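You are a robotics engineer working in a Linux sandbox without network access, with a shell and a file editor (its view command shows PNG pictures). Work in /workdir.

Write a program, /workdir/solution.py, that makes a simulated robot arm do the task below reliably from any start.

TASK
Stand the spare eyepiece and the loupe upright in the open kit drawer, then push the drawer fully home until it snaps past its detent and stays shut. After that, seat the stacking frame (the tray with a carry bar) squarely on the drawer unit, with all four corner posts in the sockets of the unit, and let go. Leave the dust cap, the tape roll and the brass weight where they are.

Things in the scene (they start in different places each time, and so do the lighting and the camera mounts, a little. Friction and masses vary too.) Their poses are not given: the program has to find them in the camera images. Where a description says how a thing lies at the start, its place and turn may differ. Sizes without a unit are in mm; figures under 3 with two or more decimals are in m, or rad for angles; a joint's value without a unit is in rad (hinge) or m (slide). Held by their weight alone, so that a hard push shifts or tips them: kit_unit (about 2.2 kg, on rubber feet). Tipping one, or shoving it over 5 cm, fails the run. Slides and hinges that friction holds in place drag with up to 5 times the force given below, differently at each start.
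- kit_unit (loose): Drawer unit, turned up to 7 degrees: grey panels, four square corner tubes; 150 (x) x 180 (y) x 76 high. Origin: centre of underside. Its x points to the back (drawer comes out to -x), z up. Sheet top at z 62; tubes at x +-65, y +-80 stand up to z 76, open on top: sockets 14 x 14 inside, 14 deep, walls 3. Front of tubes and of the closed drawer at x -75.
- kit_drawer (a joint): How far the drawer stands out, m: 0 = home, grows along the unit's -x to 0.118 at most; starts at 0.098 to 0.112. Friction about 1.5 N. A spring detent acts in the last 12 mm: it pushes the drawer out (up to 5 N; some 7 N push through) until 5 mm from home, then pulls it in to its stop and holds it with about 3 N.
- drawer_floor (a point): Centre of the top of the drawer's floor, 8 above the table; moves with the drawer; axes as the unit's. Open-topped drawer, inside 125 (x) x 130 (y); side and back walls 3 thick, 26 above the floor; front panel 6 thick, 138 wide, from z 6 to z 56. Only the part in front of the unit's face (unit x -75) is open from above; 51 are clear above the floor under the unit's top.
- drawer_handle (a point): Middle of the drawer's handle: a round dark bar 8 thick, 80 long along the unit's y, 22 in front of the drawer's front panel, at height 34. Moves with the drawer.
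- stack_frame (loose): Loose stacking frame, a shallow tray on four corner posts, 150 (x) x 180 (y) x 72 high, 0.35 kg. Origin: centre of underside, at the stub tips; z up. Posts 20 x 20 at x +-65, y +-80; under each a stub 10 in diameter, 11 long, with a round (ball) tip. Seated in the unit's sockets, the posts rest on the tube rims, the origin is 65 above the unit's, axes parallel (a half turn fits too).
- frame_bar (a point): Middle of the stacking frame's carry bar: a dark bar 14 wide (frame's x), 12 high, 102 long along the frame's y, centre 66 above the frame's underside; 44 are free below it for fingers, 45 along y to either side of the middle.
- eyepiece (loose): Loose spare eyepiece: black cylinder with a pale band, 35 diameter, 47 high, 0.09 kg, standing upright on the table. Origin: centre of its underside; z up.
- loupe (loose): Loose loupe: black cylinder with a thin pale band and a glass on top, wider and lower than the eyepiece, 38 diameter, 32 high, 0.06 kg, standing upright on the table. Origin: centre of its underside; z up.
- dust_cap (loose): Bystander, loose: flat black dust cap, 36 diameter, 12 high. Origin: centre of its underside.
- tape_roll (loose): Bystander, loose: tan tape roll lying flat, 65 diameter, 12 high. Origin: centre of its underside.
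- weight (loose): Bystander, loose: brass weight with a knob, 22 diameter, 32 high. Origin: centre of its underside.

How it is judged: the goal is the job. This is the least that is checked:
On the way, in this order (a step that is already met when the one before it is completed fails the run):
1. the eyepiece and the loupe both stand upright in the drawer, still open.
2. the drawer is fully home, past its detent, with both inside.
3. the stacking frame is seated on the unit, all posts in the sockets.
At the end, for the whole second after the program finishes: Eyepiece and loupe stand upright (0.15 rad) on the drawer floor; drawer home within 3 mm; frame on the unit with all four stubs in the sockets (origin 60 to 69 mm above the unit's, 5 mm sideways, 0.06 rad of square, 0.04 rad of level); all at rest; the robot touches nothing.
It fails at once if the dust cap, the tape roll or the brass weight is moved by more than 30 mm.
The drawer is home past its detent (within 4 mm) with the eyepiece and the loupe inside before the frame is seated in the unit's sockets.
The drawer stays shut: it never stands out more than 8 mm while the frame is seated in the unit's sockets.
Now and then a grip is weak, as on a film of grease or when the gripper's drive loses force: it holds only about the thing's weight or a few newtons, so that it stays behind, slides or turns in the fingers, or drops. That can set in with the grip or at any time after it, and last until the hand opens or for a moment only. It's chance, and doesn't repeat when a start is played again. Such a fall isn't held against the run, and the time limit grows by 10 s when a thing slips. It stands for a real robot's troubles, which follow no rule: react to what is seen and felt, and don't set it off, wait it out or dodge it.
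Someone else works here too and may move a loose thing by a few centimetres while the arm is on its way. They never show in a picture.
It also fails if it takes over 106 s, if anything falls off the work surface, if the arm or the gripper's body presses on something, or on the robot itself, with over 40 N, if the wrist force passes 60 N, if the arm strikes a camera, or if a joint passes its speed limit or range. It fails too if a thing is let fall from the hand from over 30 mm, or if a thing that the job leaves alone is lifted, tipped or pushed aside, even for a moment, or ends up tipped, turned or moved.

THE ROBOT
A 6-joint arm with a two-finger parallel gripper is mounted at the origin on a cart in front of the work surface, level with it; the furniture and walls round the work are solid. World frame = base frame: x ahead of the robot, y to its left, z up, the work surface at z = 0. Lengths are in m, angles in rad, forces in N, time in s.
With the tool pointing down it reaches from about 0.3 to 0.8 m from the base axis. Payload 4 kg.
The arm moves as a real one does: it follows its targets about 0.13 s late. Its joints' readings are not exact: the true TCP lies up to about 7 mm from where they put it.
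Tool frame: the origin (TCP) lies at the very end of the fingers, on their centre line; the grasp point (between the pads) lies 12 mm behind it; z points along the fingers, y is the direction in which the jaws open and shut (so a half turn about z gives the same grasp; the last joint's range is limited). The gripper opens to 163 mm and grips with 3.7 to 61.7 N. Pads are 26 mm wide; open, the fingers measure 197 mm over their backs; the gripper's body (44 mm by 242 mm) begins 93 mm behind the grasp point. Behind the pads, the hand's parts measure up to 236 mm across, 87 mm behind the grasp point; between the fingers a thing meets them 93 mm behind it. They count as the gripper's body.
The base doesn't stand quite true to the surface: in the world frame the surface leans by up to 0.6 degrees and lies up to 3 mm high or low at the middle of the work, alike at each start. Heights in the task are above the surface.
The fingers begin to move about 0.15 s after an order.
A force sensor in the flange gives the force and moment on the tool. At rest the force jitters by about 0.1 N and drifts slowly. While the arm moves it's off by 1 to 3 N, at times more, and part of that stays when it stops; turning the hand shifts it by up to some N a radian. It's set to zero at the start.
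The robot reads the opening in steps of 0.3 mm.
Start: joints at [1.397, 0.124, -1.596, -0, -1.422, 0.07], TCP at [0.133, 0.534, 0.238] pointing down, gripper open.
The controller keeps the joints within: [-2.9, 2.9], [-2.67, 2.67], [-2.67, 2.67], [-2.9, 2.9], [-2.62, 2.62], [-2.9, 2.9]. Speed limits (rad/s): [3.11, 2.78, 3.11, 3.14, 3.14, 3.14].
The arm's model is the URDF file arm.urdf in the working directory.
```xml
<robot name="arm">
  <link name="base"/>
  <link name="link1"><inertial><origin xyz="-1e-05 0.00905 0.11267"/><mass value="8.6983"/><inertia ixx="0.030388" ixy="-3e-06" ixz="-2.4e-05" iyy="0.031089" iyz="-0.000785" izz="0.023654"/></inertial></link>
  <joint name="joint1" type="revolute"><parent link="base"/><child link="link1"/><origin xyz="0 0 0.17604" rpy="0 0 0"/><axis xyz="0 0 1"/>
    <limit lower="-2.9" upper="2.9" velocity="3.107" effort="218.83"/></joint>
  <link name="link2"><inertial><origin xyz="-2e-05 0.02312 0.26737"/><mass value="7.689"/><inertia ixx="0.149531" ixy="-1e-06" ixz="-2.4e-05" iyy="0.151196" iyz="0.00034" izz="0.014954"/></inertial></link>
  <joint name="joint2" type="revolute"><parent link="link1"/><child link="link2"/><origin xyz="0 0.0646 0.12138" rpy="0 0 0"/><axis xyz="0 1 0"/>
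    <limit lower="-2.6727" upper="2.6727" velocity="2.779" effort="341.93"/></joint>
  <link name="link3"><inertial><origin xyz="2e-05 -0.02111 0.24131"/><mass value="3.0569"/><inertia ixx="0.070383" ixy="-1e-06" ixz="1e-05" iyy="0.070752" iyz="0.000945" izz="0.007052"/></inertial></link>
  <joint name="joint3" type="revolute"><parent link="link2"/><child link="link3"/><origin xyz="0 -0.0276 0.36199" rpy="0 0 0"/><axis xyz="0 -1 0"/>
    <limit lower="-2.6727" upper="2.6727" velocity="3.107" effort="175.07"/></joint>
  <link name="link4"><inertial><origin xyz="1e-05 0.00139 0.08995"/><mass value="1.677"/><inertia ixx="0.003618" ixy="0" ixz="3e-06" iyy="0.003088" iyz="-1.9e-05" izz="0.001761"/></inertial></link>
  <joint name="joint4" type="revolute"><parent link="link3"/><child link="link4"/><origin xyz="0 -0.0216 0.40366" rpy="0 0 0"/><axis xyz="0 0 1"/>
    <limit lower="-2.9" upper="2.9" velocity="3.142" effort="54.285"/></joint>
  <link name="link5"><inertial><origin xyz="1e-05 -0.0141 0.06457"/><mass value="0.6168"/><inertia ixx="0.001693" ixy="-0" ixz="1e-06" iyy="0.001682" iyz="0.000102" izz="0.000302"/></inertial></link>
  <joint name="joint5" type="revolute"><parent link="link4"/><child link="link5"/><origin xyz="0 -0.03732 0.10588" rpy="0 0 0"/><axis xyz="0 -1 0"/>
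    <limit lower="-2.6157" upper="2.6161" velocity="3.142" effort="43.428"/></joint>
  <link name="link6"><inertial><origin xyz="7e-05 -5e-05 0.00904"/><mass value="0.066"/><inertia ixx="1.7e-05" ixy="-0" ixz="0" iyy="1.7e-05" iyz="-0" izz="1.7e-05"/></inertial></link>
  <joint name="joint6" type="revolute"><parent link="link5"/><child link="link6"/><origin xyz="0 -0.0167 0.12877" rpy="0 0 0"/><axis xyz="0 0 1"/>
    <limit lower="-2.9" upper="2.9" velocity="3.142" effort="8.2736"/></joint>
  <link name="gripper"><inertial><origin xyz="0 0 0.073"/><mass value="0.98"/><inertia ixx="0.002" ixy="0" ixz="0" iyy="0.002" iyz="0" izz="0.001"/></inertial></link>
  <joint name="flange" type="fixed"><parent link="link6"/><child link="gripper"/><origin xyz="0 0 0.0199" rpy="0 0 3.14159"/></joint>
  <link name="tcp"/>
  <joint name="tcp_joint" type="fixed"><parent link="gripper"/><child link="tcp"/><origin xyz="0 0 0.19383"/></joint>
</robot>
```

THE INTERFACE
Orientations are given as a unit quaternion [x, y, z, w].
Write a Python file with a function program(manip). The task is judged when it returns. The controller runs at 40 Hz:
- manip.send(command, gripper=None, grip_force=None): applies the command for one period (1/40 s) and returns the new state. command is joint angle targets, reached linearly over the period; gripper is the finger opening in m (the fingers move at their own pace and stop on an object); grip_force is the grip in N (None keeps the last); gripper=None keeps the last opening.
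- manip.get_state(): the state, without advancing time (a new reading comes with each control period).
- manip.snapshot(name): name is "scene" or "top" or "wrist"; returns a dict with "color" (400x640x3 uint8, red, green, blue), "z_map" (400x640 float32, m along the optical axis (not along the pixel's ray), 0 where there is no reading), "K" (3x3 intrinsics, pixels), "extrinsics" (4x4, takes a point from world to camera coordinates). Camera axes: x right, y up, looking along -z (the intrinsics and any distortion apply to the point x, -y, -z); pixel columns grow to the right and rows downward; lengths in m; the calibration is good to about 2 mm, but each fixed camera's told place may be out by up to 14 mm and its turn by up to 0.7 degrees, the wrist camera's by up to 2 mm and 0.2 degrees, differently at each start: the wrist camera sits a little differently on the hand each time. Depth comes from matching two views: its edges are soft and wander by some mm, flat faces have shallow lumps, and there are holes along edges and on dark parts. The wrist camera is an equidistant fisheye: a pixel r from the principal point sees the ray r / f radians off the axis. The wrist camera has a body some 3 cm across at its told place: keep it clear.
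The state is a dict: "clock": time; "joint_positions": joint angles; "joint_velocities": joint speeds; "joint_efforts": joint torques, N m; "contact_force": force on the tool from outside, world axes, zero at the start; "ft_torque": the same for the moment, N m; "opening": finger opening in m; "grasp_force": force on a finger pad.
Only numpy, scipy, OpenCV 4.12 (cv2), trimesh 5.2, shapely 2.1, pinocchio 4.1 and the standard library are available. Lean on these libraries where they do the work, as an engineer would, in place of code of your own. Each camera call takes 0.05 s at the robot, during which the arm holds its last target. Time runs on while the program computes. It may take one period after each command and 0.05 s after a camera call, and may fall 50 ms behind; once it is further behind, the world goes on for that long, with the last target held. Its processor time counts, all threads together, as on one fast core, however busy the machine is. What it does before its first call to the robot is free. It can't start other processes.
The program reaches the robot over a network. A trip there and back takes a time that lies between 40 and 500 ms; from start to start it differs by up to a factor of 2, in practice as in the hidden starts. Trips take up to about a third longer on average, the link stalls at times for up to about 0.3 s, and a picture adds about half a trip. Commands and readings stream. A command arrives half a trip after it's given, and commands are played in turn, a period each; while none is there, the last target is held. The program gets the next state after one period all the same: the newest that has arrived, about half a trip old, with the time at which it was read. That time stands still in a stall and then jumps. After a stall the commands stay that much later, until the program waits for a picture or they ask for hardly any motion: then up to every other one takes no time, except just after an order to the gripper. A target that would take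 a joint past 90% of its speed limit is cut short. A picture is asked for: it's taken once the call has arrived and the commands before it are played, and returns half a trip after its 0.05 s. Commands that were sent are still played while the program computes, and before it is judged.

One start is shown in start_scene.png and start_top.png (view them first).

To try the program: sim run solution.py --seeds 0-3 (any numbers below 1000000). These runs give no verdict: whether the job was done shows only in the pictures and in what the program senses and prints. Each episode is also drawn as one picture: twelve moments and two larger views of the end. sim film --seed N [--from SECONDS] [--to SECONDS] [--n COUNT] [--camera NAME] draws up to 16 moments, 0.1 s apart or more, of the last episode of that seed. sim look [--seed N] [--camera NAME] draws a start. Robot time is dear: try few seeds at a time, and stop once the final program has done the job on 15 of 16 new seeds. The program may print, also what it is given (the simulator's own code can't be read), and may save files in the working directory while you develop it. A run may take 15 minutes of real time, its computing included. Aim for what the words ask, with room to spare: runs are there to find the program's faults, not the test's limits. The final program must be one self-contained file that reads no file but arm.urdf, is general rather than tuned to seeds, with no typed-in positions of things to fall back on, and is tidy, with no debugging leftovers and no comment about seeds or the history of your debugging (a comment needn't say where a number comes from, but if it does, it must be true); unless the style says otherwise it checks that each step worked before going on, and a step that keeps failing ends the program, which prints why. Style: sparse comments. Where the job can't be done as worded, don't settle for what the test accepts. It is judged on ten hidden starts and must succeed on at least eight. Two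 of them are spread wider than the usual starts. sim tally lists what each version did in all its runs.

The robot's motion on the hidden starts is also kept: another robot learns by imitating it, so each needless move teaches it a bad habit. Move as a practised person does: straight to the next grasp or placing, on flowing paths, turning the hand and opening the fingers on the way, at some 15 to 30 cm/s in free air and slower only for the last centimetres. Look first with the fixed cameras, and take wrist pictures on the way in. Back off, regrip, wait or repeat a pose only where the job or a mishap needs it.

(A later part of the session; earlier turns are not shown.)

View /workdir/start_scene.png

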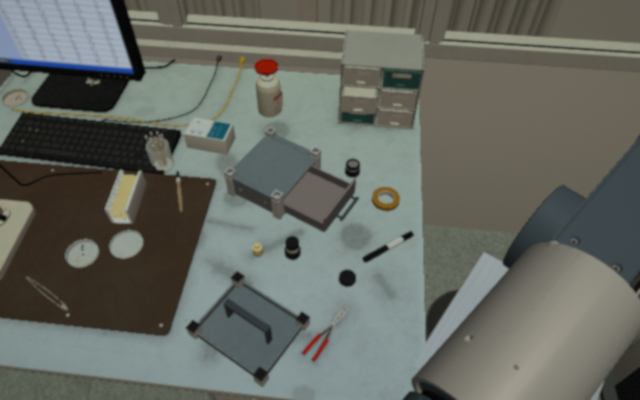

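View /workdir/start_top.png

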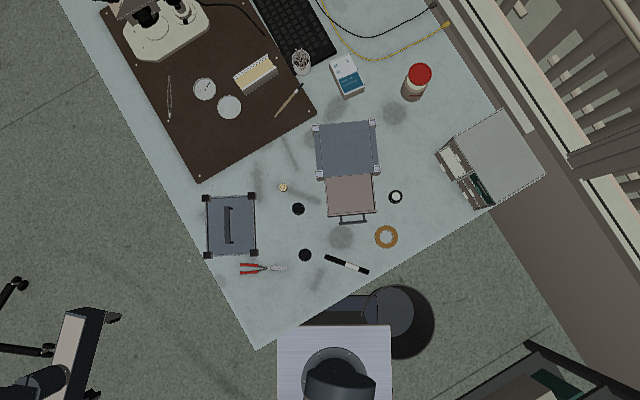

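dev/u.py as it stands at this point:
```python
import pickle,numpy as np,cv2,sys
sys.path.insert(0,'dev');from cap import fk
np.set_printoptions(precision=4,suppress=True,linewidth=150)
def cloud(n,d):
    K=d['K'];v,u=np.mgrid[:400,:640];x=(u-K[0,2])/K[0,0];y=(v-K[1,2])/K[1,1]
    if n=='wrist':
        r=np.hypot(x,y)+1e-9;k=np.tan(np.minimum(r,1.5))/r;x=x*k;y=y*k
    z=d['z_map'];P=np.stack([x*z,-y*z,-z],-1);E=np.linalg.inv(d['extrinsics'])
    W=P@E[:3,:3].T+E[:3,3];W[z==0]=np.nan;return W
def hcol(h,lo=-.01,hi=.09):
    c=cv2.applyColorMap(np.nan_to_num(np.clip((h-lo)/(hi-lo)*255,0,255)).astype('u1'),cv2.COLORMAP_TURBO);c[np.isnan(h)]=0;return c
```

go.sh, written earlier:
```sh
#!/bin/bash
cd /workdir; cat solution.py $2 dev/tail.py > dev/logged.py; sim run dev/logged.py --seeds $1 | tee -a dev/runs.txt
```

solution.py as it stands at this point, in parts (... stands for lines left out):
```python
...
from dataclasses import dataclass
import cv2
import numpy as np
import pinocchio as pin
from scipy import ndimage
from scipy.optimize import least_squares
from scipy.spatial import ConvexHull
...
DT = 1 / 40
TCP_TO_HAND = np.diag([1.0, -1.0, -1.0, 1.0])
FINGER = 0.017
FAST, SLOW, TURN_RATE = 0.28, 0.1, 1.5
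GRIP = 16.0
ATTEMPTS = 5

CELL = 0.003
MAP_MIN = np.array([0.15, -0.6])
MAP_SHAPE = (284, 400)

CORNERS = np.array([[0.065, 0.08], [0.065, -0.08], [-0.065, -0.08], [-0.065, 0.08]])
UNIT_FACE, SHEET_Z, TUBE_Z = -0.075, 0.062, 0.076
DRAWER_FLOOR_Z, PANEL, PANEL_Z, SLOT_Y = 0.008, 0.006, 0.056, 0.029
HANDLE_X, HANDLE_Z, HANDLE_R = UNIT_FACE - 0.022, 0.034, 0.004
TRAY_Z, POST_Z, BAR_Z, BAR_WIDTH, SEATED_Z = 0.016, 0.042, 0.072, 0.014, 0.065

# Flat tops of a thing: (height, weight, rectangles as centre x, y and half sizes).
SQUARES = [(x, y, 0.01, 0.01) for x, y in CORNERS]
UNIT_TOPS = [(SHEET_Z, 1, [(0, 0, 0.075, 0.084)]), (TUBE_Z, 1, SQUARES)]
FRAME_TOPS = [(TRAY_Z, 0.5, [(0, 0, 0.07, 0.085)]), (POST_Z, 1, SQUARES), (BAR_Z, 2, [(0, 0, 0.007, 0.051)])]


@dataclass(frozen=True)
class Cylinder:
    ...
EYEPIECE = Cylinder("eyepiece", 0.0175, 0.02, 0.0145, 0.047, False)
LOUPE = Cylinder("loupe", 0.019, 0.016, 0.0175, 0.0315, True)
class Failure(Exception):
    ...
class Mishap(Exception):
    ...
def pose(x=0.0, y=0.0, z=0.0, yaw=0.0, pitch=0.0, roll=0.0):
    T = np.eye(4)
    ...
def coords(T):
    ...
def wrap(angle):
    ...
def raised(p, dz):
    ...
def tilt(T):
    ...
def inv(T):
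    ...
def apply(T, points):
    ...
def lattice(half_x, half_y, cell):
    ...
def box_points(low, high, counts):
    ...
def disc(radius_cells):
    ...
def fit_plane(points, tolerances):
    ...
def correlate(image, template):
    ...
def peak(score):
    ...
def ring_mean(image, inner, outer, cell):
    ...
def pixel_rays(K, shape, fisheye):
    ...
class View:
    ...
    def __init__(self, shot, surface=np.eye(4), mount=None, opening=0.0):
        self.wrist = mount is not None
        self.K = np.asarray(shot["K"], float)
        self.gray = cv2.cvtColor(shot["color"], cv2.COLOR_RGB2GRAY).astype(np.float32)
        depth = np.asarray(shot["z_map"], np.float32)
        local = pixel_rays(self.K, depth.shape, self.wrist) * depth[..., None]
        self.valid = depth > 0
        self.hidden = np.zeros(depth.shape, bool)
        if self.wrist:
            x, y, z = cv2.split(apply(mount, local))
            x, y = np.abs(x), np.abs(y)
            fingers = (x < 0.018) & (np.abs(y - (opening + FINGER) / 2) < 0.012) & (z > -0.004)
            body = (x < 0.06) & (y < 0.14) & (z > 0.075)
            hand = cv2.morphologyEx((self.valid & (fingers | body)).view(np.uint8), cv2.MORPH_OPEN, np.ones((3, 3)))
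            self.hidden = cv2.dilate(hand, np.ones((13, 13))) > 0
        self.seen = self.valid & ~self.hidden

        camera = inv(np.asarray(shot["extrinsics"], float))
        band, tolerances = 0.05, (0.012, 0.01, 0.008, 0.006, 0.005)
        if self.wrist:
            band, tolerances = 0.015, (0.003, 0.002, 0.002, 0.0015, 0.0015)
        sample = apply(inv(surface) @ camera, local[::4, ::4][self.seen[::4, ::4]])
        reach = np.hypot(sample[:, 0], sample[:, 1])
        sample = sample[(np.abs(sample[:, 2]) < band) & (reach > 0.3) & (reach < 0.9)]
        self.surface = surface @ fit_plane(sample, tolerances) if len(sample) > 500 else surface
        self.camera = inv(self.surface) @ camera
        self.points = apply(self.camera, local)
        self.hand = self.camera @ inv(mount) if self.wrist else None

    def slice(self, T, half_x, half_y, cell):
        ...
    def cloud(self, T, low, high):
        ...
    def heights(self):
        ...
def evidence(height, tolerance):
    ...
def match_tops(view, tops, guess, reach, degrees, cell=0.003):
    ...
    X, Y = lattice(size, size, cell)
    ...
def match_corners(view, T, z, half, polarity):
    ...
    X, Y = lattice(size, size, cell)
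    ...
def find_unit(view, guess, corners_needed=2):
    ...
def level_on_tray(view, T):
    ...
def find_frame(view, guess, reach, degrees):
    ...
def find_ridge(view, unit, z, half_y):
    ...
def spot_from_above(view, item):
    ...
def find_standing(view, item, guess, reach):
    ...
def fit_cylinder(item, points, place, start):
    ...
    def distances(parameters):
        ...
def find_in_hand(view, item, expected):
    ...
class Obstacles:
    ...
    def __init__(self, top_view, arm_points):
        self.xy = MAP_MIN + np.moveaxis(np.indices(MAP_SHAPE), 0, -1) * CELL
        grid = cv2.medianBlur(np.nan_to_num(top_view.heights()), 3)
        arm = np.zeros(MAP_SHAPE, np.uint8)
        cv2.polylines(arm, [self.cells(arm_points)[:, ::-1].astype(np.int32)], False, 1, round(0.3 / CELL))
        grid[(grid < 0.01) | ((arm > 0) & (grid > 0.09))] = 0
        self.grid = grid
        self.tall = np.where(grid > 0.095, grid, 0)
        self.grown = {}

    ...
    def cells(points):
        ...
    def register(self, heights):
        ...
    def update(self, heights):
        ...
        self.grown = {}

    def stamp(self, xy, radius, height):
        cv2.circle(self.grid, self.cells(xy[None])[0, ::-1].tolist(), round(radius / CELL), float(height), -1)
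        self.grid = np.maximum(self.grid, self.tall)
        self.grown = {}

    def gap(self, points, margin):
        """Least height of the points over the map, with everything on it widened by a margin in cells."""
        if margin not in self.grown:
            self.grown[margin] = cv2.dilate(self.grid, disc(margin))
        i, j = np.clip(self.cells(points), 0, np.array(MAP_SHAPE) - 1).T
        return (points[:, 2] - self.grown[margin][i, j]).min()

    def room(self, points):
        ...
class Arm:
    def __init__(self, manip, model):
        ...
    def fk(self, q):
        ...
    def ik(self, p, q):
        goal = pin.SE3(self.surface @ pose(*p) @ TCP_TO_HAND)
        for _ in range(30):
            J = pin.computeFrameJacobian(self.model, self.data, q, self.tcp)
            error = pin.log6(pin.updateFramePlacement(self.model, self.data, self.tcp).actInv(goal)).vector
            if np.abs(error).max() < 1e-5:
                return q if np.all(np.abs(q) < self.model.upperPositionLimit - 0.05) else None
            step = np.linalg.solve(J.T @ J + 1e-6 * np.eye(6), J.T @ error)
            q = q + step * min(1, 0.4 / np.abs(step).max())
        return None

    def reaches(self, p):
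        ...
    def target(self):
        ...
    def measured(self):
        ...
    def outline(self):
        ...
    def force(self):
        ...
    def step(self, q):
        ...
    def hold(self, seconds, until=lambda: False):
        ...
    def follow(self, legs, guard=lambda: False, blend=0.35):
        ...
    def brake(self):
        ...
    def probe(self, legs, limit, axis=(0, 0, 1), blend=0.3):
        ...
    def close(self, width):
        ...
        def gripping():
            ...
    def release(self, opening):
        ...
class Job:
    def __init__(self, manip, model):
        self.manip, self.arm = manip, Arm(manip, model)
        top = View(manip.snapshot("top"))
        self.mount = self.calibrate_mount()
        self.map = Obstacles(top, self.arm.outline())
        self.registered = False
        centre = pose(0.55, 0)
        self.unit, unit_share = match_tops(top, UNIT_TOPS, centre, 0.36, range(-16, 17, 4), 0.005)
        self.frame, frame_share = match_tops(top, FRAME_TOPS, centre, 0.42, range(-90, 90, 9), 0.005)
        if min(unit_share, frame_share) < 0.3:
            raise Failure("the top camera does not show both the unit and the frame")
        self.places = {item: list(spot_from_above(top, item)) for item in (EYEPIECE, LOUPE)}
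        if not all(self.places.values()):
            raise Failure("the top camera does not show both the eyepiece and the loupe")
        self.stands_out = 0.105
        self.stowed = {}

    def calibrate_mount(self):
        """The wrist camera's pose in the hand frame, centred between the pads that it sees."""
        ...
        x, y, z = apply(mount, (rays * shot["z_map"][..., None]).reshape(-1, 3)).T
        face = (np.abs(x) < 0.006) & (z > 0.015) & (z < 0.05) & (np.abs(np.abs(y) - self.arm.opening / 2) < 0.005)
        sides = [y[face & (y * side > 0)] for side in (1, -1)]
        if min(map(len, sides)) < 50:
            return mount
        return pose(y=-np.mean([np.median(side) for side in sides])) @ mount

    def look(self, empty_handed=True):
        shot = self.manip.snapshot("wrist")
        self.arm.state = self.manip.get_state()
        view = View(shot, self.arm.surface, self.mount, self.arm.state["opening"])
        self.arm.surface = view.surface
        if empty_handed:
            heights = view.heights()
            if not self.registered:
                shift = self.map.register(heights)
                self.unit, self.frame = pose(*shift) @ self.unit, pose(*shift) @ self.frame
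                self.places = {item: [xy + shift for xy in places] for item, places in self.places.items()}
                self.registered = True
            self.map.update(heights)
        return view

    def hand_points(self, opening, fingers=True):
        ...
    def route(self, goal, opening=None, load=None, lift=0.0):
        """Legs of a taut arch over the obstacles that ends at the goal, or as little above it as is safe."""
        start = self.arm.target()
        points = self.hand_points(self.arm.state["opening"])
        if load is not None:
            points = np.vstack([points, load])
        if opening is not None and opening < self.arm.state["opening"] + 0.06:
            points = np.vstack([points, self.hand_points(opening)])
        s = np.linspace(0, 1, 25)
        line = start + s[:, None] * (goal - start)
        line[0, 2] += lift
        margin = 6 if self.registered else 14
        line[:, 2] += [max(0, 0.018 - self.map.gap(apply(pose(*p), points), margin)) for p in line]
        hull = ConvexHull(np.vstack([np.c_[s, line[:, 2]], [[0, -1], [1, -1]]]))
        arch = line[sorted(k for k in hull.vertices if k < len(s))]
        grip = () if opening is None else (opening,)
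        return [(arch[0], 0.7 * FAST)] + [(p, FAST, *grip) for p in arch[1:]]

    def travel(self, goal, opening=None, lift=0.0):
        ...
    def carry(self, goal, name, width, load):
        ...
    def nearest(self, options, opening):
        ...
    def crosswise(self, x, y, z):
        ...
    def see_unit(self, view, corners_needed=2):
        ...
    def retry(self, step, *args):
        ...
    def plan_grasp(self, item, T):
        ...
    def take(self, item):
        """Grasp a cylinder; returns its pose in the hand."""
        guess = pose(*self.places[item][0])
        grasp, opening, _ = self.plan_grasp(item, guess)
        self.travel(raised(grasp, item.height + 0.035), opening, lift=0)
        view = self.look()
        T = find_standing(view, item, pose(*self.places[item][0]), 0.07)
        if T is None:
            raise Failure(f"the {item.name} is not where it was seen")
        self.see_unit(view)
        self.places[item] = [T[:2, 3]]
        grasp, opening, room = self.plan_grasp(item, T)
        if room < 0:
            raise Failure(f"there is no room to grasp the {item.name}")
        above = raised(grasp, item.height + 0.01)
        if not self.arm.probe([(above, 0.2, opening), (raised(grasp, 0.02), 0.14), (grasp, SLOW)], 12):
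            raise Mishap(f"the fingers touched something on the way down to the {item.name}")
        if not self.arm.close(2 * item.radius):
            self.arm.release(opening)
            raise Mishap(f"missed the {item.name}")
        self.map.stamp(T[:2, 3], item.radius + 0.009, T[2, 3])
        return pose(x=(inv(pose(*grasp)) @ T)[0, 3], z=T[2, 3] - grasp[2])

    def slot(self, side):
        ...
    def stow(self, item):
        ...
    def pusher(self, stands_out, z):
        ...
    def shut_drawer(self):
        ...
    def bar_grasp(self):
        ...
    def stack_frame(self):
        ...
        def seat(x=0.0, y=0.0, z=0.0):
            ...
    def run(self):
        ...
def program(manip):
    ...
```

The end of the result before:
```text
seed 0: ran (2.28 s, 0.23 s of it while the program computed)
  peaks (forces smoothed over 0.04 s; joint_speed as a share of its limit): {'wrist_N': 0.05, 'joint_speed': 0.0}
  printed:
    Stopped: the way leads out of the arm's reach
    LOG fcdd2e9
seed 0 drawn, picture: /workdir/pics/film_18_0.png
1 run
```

```bash
cd /workdir; cat > dev/replay.py <<'E'
import sys,pickle,numpy as np,importlib.util,traceback
sys.path.insert(0,'/workdir');import solution as S
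np.set_printoptions(precision=4,suppress=True,linewidth=170)
def load(n):return pickle.load(open(f'/workdir/data/run_{n}.pkl','rb'))
class Fake:
    def __init__(s,R):s.R=R;s.k=0;s.st=dict(R['shots'][0][2]);s.n=0
    def get_state(s):return s.st
    def snapshot(s,n):
        if s.k>=len(s.R['shots']):raise SystemExit('out of pictures')
        _,d,st=s.R['shots'][s.k];s.k+=1;s.st=dict(st);return d
    def send(s,q,gripper=None,grip_force=None):
        o=gripper
        if gripper==0 and s.k<len(s.R['shots']):o=s.R['shots'][s.k][2]['opening']
        s.st=dict(s.st,joint_positions=q,opening=o,grasp_force=grip_force,clock=s.st['clock']+.025);return s.st
if __name__=='__main__':
    f=S.Arm.follow
    def g(s,legs,*a,**k):
        print('from',s.target());[print('   ',*l) for l in legs];return f(s,legs,*a,**k)
    S.Arm.follow=g
    S.program(Fake(load(sys.argv[1])))
E
python3 dev/replay.py fcdd2e9
```

```text
from [ 0.1327  0.5337  0.2382  1.327   0.0006 -0.    ]
    [ 0.1327  0.5337  0.2382  1.327   0.0006 -0.    ] 0.196
    [0.59   0.032  0.0735 1.327  0.     0.    ] 0.28 0.064
Stopped: the way leads out of the arm's reach
```

```bash
cd /workdir; python3 - <<'E'
s=open('solution.py').read()
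s=s.replace("""            J = pin.computeFrameJacobian(self.model, self.data, q, self.tcp)
            error = pin.log6(pin.updateFramePlacement(self.model, self.data, self.tcp).actInv(goal)).vector
""","""            error = pin.log6(pin.SE3(self.fk(q) @ TCP_TO_HAND).actInv(goal)).vector
""").replace("""            step = np.linalg.solve(J.T""","""            J = pin.computeFrameJacobian(self.model, self.data, q, self.tcp)
            step = np.linalg.solve(J.T""")
open('solution.py','w').write(s)
E
python3 dev/replay.py fcdd2e9; python3 -c "
import pinocchio as pin;print(pin.buildModelFromUrdf('arm.urdf').upperPositionLimit)"
```

```text
from [ 0.1327  0.5337  0.2382  1.327   0.0006 -0.    ]
    [ 0.1327  0.5337  0.2382  1.327   0.0006 -0.    ] 0.196
    [0.59   0.032  0.0735 1.327  0.     0.    ] 0.28 0.064
[2.9    2.6727 2.6727 2.9    2.6161 2.9   ]
out of pictures
```

```bash
cd /workdir; sed -i 's/margin = 6 if self.registered else 14/margin = 13 if load is None else 6/' solution.py; dev/go.sh 0
cat > dev/rep.py <<'E'
from replay import *
import cv2
R=load(sys.argv[1])
print('mount',R['mount'][:3,3])
for name,k,t,a,r,surf,hand in R['calls']:
    print(k,'%.1f'%t,name,a[0] if isinstance(a[0],str) else '',None if r is None else (S.coords(r) if np.ndim(r)==2 else r))
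ims=[d['color'][...,::-1] for n,d,st in R['shots'][2:]]
ims+= [0*ims[0]]*(-len(ims)%3)
cv2.imwrite('/workdir/pics/a.png',np.clip(np.vstack([np.hstack(ims[i:i+3]) for i in range(0,len(ims),3)])*1.3,0,255).astype('u1'))
M=S.pin.buildModelFromUrdf('/workdir/arm.urdf');A=S.Arm(Fake(R),M)
L=R['log'];t=np.array([s['clock'] for _,_,s in L]);P=np.array([A.fk(s['joint_positions'])[:3,3] for _,_,s in L])
ch=[('z mm',P[:,2:]*1000),('speed',np.linalg.norm([(A.fk(s['joint_positions']+s['joint_velocities']*.01)[:3,3]-A.fk(s['joint_positions'])[:3,3])*100 for _,_,s in L],axis=1)[:,None]),('force',np.array([s['contact_force'] for _,_,s in L])),('open',np.array([[s['opening']*1000] for _,_,s in L])),('grip',np.array([[s['grasp_force']] for _,_,s in L]))]
W=1900;img=np.full((200*len(ch),W,3),255,'u1');X=t/t[-1]*(W-10)
for i,(n,y) in enumerate(ch):
    lo,hi=y.min(),y.max()+1e-9
    for s_ in range(int(t[-1])+1):x=int(s_/t[-1]*(W-10));cv2.line(img,(x,200*i),(x,200*i+199),(225,)*3);cv2.putText(img,str(s_),(x,200*i+198),0,.35,(0,0,0))
    for j in range(y.shape[1]):cv2.polylines(img,[np.c_[X,200*i+185-(y[:,j]-lo)/(hi-lo)*170].astype('i4')],False,[(0,0,255),(0,150,0),(255,0,0)][j])
    cv2.putText(img,'%s %.2f..%.2f'%(n,lo,hi),(5,200*i+14),0,.5,(0,0,0))
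cv2.imwrite('/workdir/pics/b.png',img)
E
python3 dev/rep.py $(grep LOG dev/runs.txt | tail -1 | awk '{print $2}')
```

```text
seed 0: ran (5.44 s, 0.33 s of it while the program computed)
  peaks (forces smoothed over 0.04 s; joint_speed as a share of its limit): {'wrist_N': 1.32, 'joint_speed': 0.19}
  printed:
    Stopped: there is no room to grasp the loupe
    LOG 2c16db7
seed 0 drawn, picture: /workdir/pics/film_19_0.png
1 run
mount [ 0.0686 -0.0168  0.1739]
2 4.0 find_standing loupe [ 0.5898  0.0277  0.      0.     -0.      0.    ]
2 4.0 find_unit  None
```

```bash
cd /workdir; cat > dev/map.py <<'E'
from replay import *
import cv2
from u import hcol
R=load(sys.argv[1]);J=S.Job(Fake(R),S.pin.buildModelFromUrdf('arm.urdf'));a=J.map.grid.copy();v=J.look()
f=lambda g:cv2.resize(hcol(g[40:250,70:330][::-1,::-1],0,.06),None,fx=3.5,fy=3.5,interpolation=0)
cv2.imwrite('pics/b.png',np.vstack([np.hstack([f(a),f(J.map.grid)]),np.hstack([f(v.heights()),cv2.resize(R['shots'][2][1]['color'][...,::-1],(910,735))])]))
E
python3 dev/map.py 2c16db7
```

View /workdir/pics/b.png

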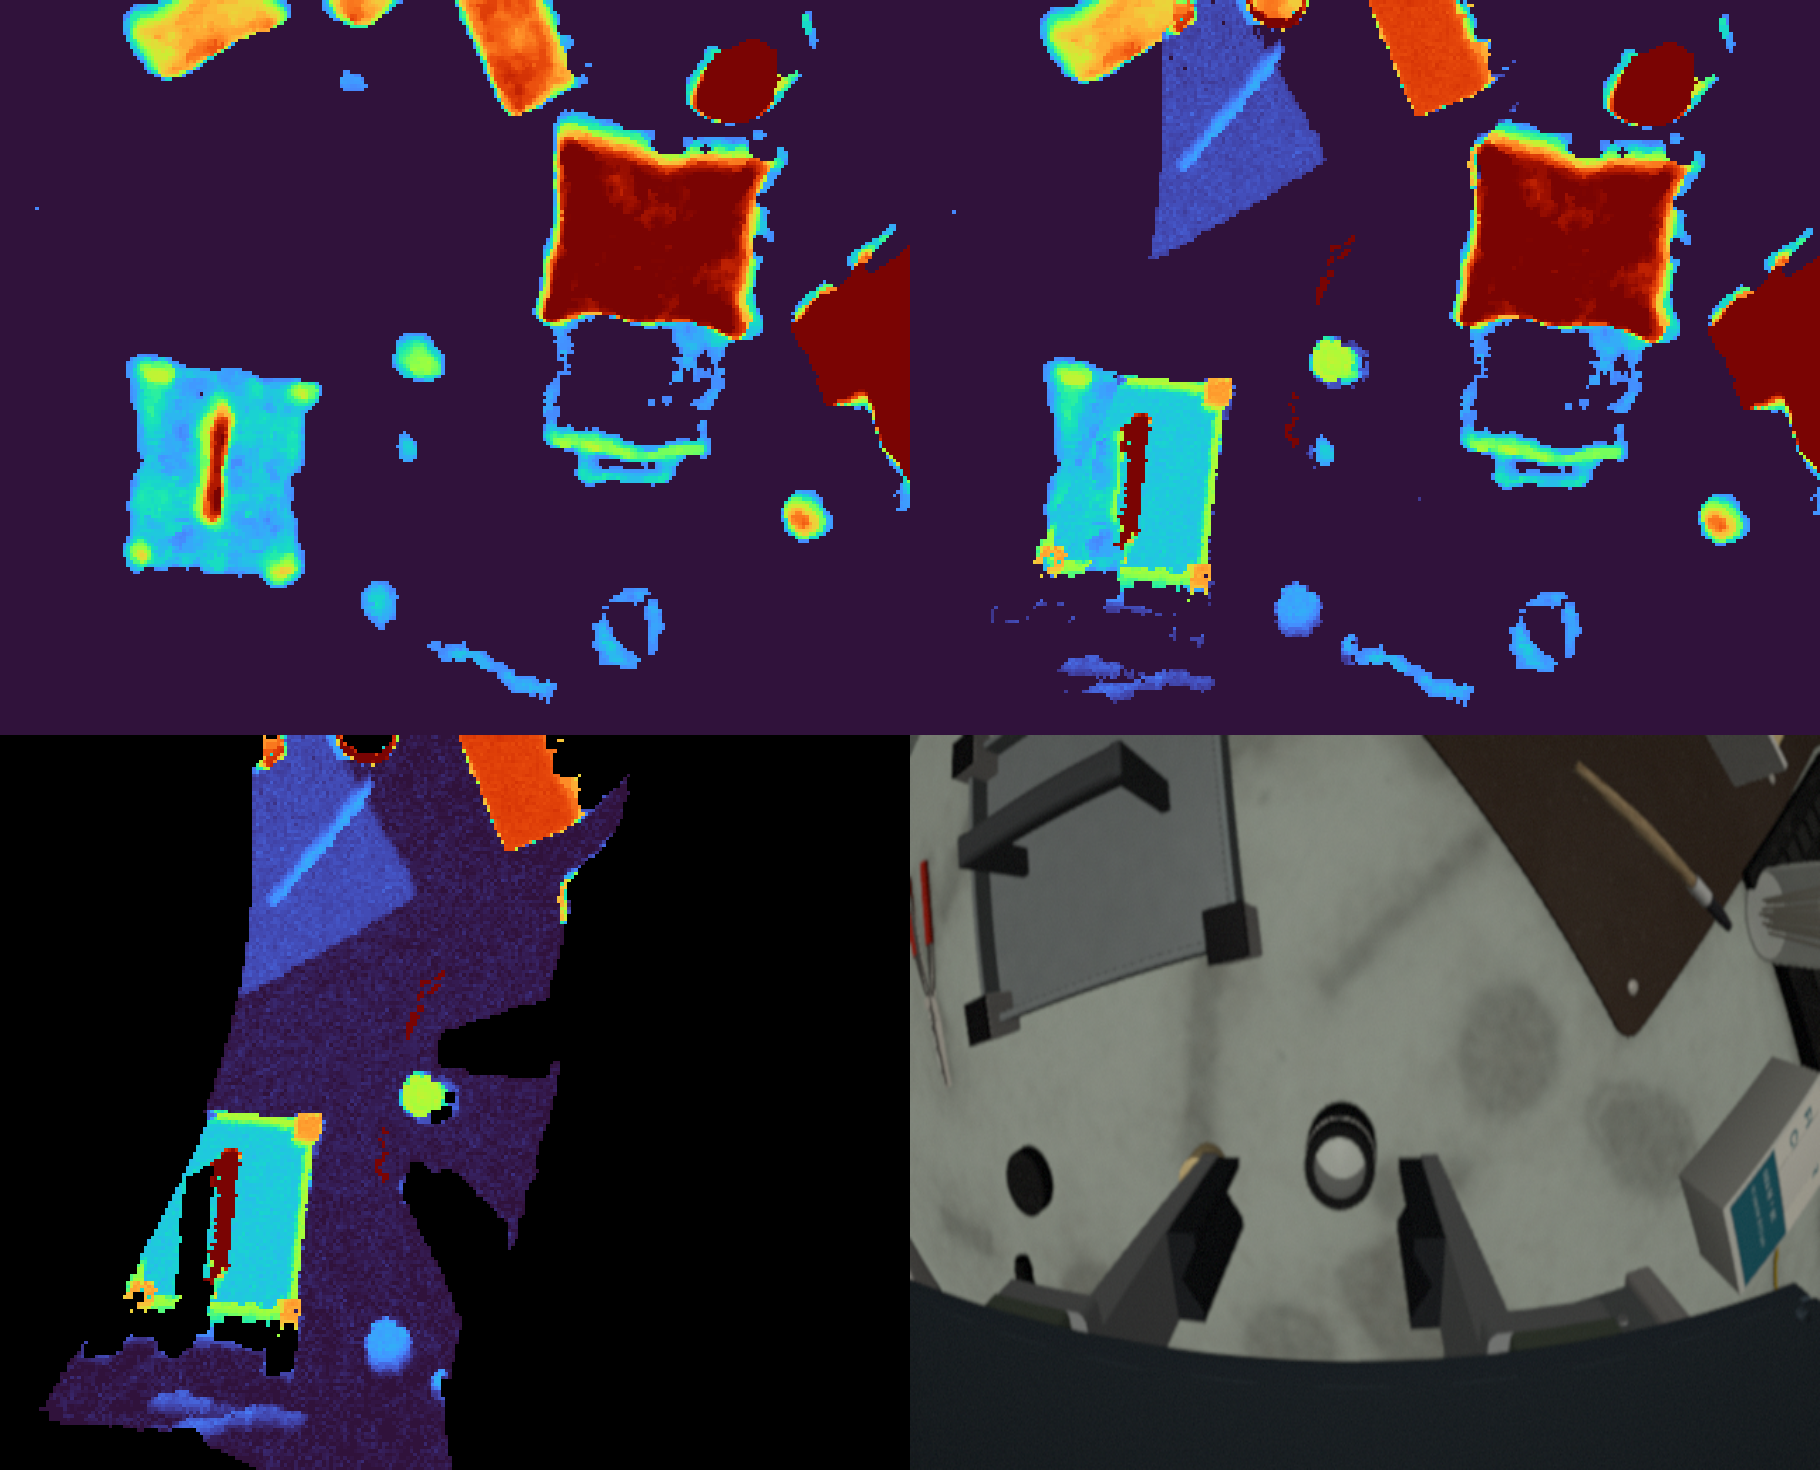

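```bash
cd /workdir; python3 - <<'E'
s=open('solution.py').read()
def rep(a,b):
    global s
    assert s.count(a)==1,(s.count(a),a);s=s.replace(a,b)
rep("""            body = (x < 0.06) & (y < 0.14) & (z > 0.075)
            hand = cv2.morphologyEx((self.valid & (fingers | body)).view(np.uint8), cv2.MORPH_OPEN, np.ones((3, 3)))
            self.hidden = cv2.dilate(hand, np.ones((13, 13))) > 0
""","""            body = (x < 0.06) & (y < 0.14) & (z > 0.075)
            hand = self.valid & (fingers | body)
            solid = cv2.morphologyEx(hand.view(np.uint8), cv2.MORPH_OPEN, np.ones((3, 3)))
            self.hidden = hand | (cv2.dilate(solid, np.ones((13, 13))) > 0)
""")
rep("""        self.gray = cv2""","""        self.color = shot["color"]
        self.gray = cv2""")
rep("""        self.xy = MAP_MIN + np.moveaxis(np.indices(MAP_SHAPE), 0, -1) * CELL
""","")
rep("""        self.grid = grid
        self.tall = np.where(grid > 0.095, grid, 0)
""","""        # The top camera's depth all but misses the brass weight; its colour shows it.
        red, _, blue = cv2.split(cv2.blur(top_view.color, (2, 2)).astype(np.float32))
        points = top_view.points[top_view.valid & (red > 1.3 * blue) & (red > 0.8 * np.median(red))]
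        i, j = np.clip(self.cells(points), 0, np.array(MAP_SHAPE) - 1).T
        grid[i, j] = np.maximum(grid[i, j], WEIGHT_Z)
        self.tall = np.where(grid > 0.095, grid, 0)
        self.grid = cv2.dilate(grid, disc(1))
""")
rep("""    def gap(self""","""    def draw(self, T, tops):
        for z, (x, y, a, b) in tops:
            outline = apply(T, np.array([x, y, 0]) + np.array([[a, b, 0], [a, -b, 0], [-a, -b, 0], [-a, b, 0]]))
            layer = cv2.fillConvexPoly(np.zeros_like(self.grid), self.cells(outline)[:, ::-1].astype(np.int32), T[2, 3] + z)
            self.grid = np.maximum(self.grid, layer)
        self.grown = {}

    def gap(self""")
rep("""SEATED_Z = 0.016, 0.042, 0.072, 0.014, 0.065
""","""SEATED_Z = 0.016, 0.042, 0.072, 0.014, 0.065
WEIGHT_Z = 0.032
""")
rep("""        self.stowed = {}
""","""        self.stowed = {}
        self.map.draw(self.frame, [(z, rect) for z, _, rects in FRAME_TOPS for rect in rects])
        self.draw_unit()
""")
rep("""    def look(self""","""    def draw_unit(self):
        front = UNIT_FACE - self.stands_out
        self.map.draw(self.unit, [(z, rect) for z, _, rects in UNIT_TOPS for rect in rects] + [
            (WALL_Z, (front / 2, 0.0665, front / 2, 0.0015)), (WALL_Z, (front / 2, -0.0665, front / 2, 0.0015)),
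            (PANEL_Z, (front + PANEL / 2, 0, PANEL / 2, 0.069)),
            (HANDLE_Z + HANDLE_R, (HANDLE_X - self.stands_out, 0, HANDLE_R, 0.04))])

    def look(self""")
rep("DRAWER_FLOOR_Z, PANEL, PANEL_Z, SLOT_Y = 0.008, 0.006,","DRAWER_FLOOR_Z, WALL_Z, PANEL, PANEL_Z, SLOT_Y = 0.008, 0.034, 0.006,")
rep("raised(grasp, item.height + 0.035), opening, lift=0)","raised(grasp, 0.088), opening)")
open('solution.py','w').write(s)
E
python3 dev/map.py 2c16db7; dev/go.sh 0; python3 dev/rep.py $(grep LOG dev/runs.txt | tail -1 | awk '{print $2}')
```

```text
seed 0: ran (8.38 s, 0.35 s of it while the program computed)
  peaks (forces smoothed over 0.04 s; joint_speed as a share of its limit): {'wrist_N': 1.86, 'joint_speed': 0.24}
  printed:
    Stopped: cannot see
    LOG 63ea23b
seed 0 drawn, picture: /workdir/pics/film_20_0.png
1 run
mount [ 0.0686 -0.0168  0.1739]
2 3.9 find_standing loupe [ 0.5895  0.0273  0.      0.     -0.      0.    ]
2 3.9 find_unit  None
3 7.0 find_in_hand loupe [-0.0012  0.     -0.0081  0.     -0.0155 -0.    ]
3 7.0 find_unit  None
```

View /workdir/pics/a.png

View /workdir/pics/b.png

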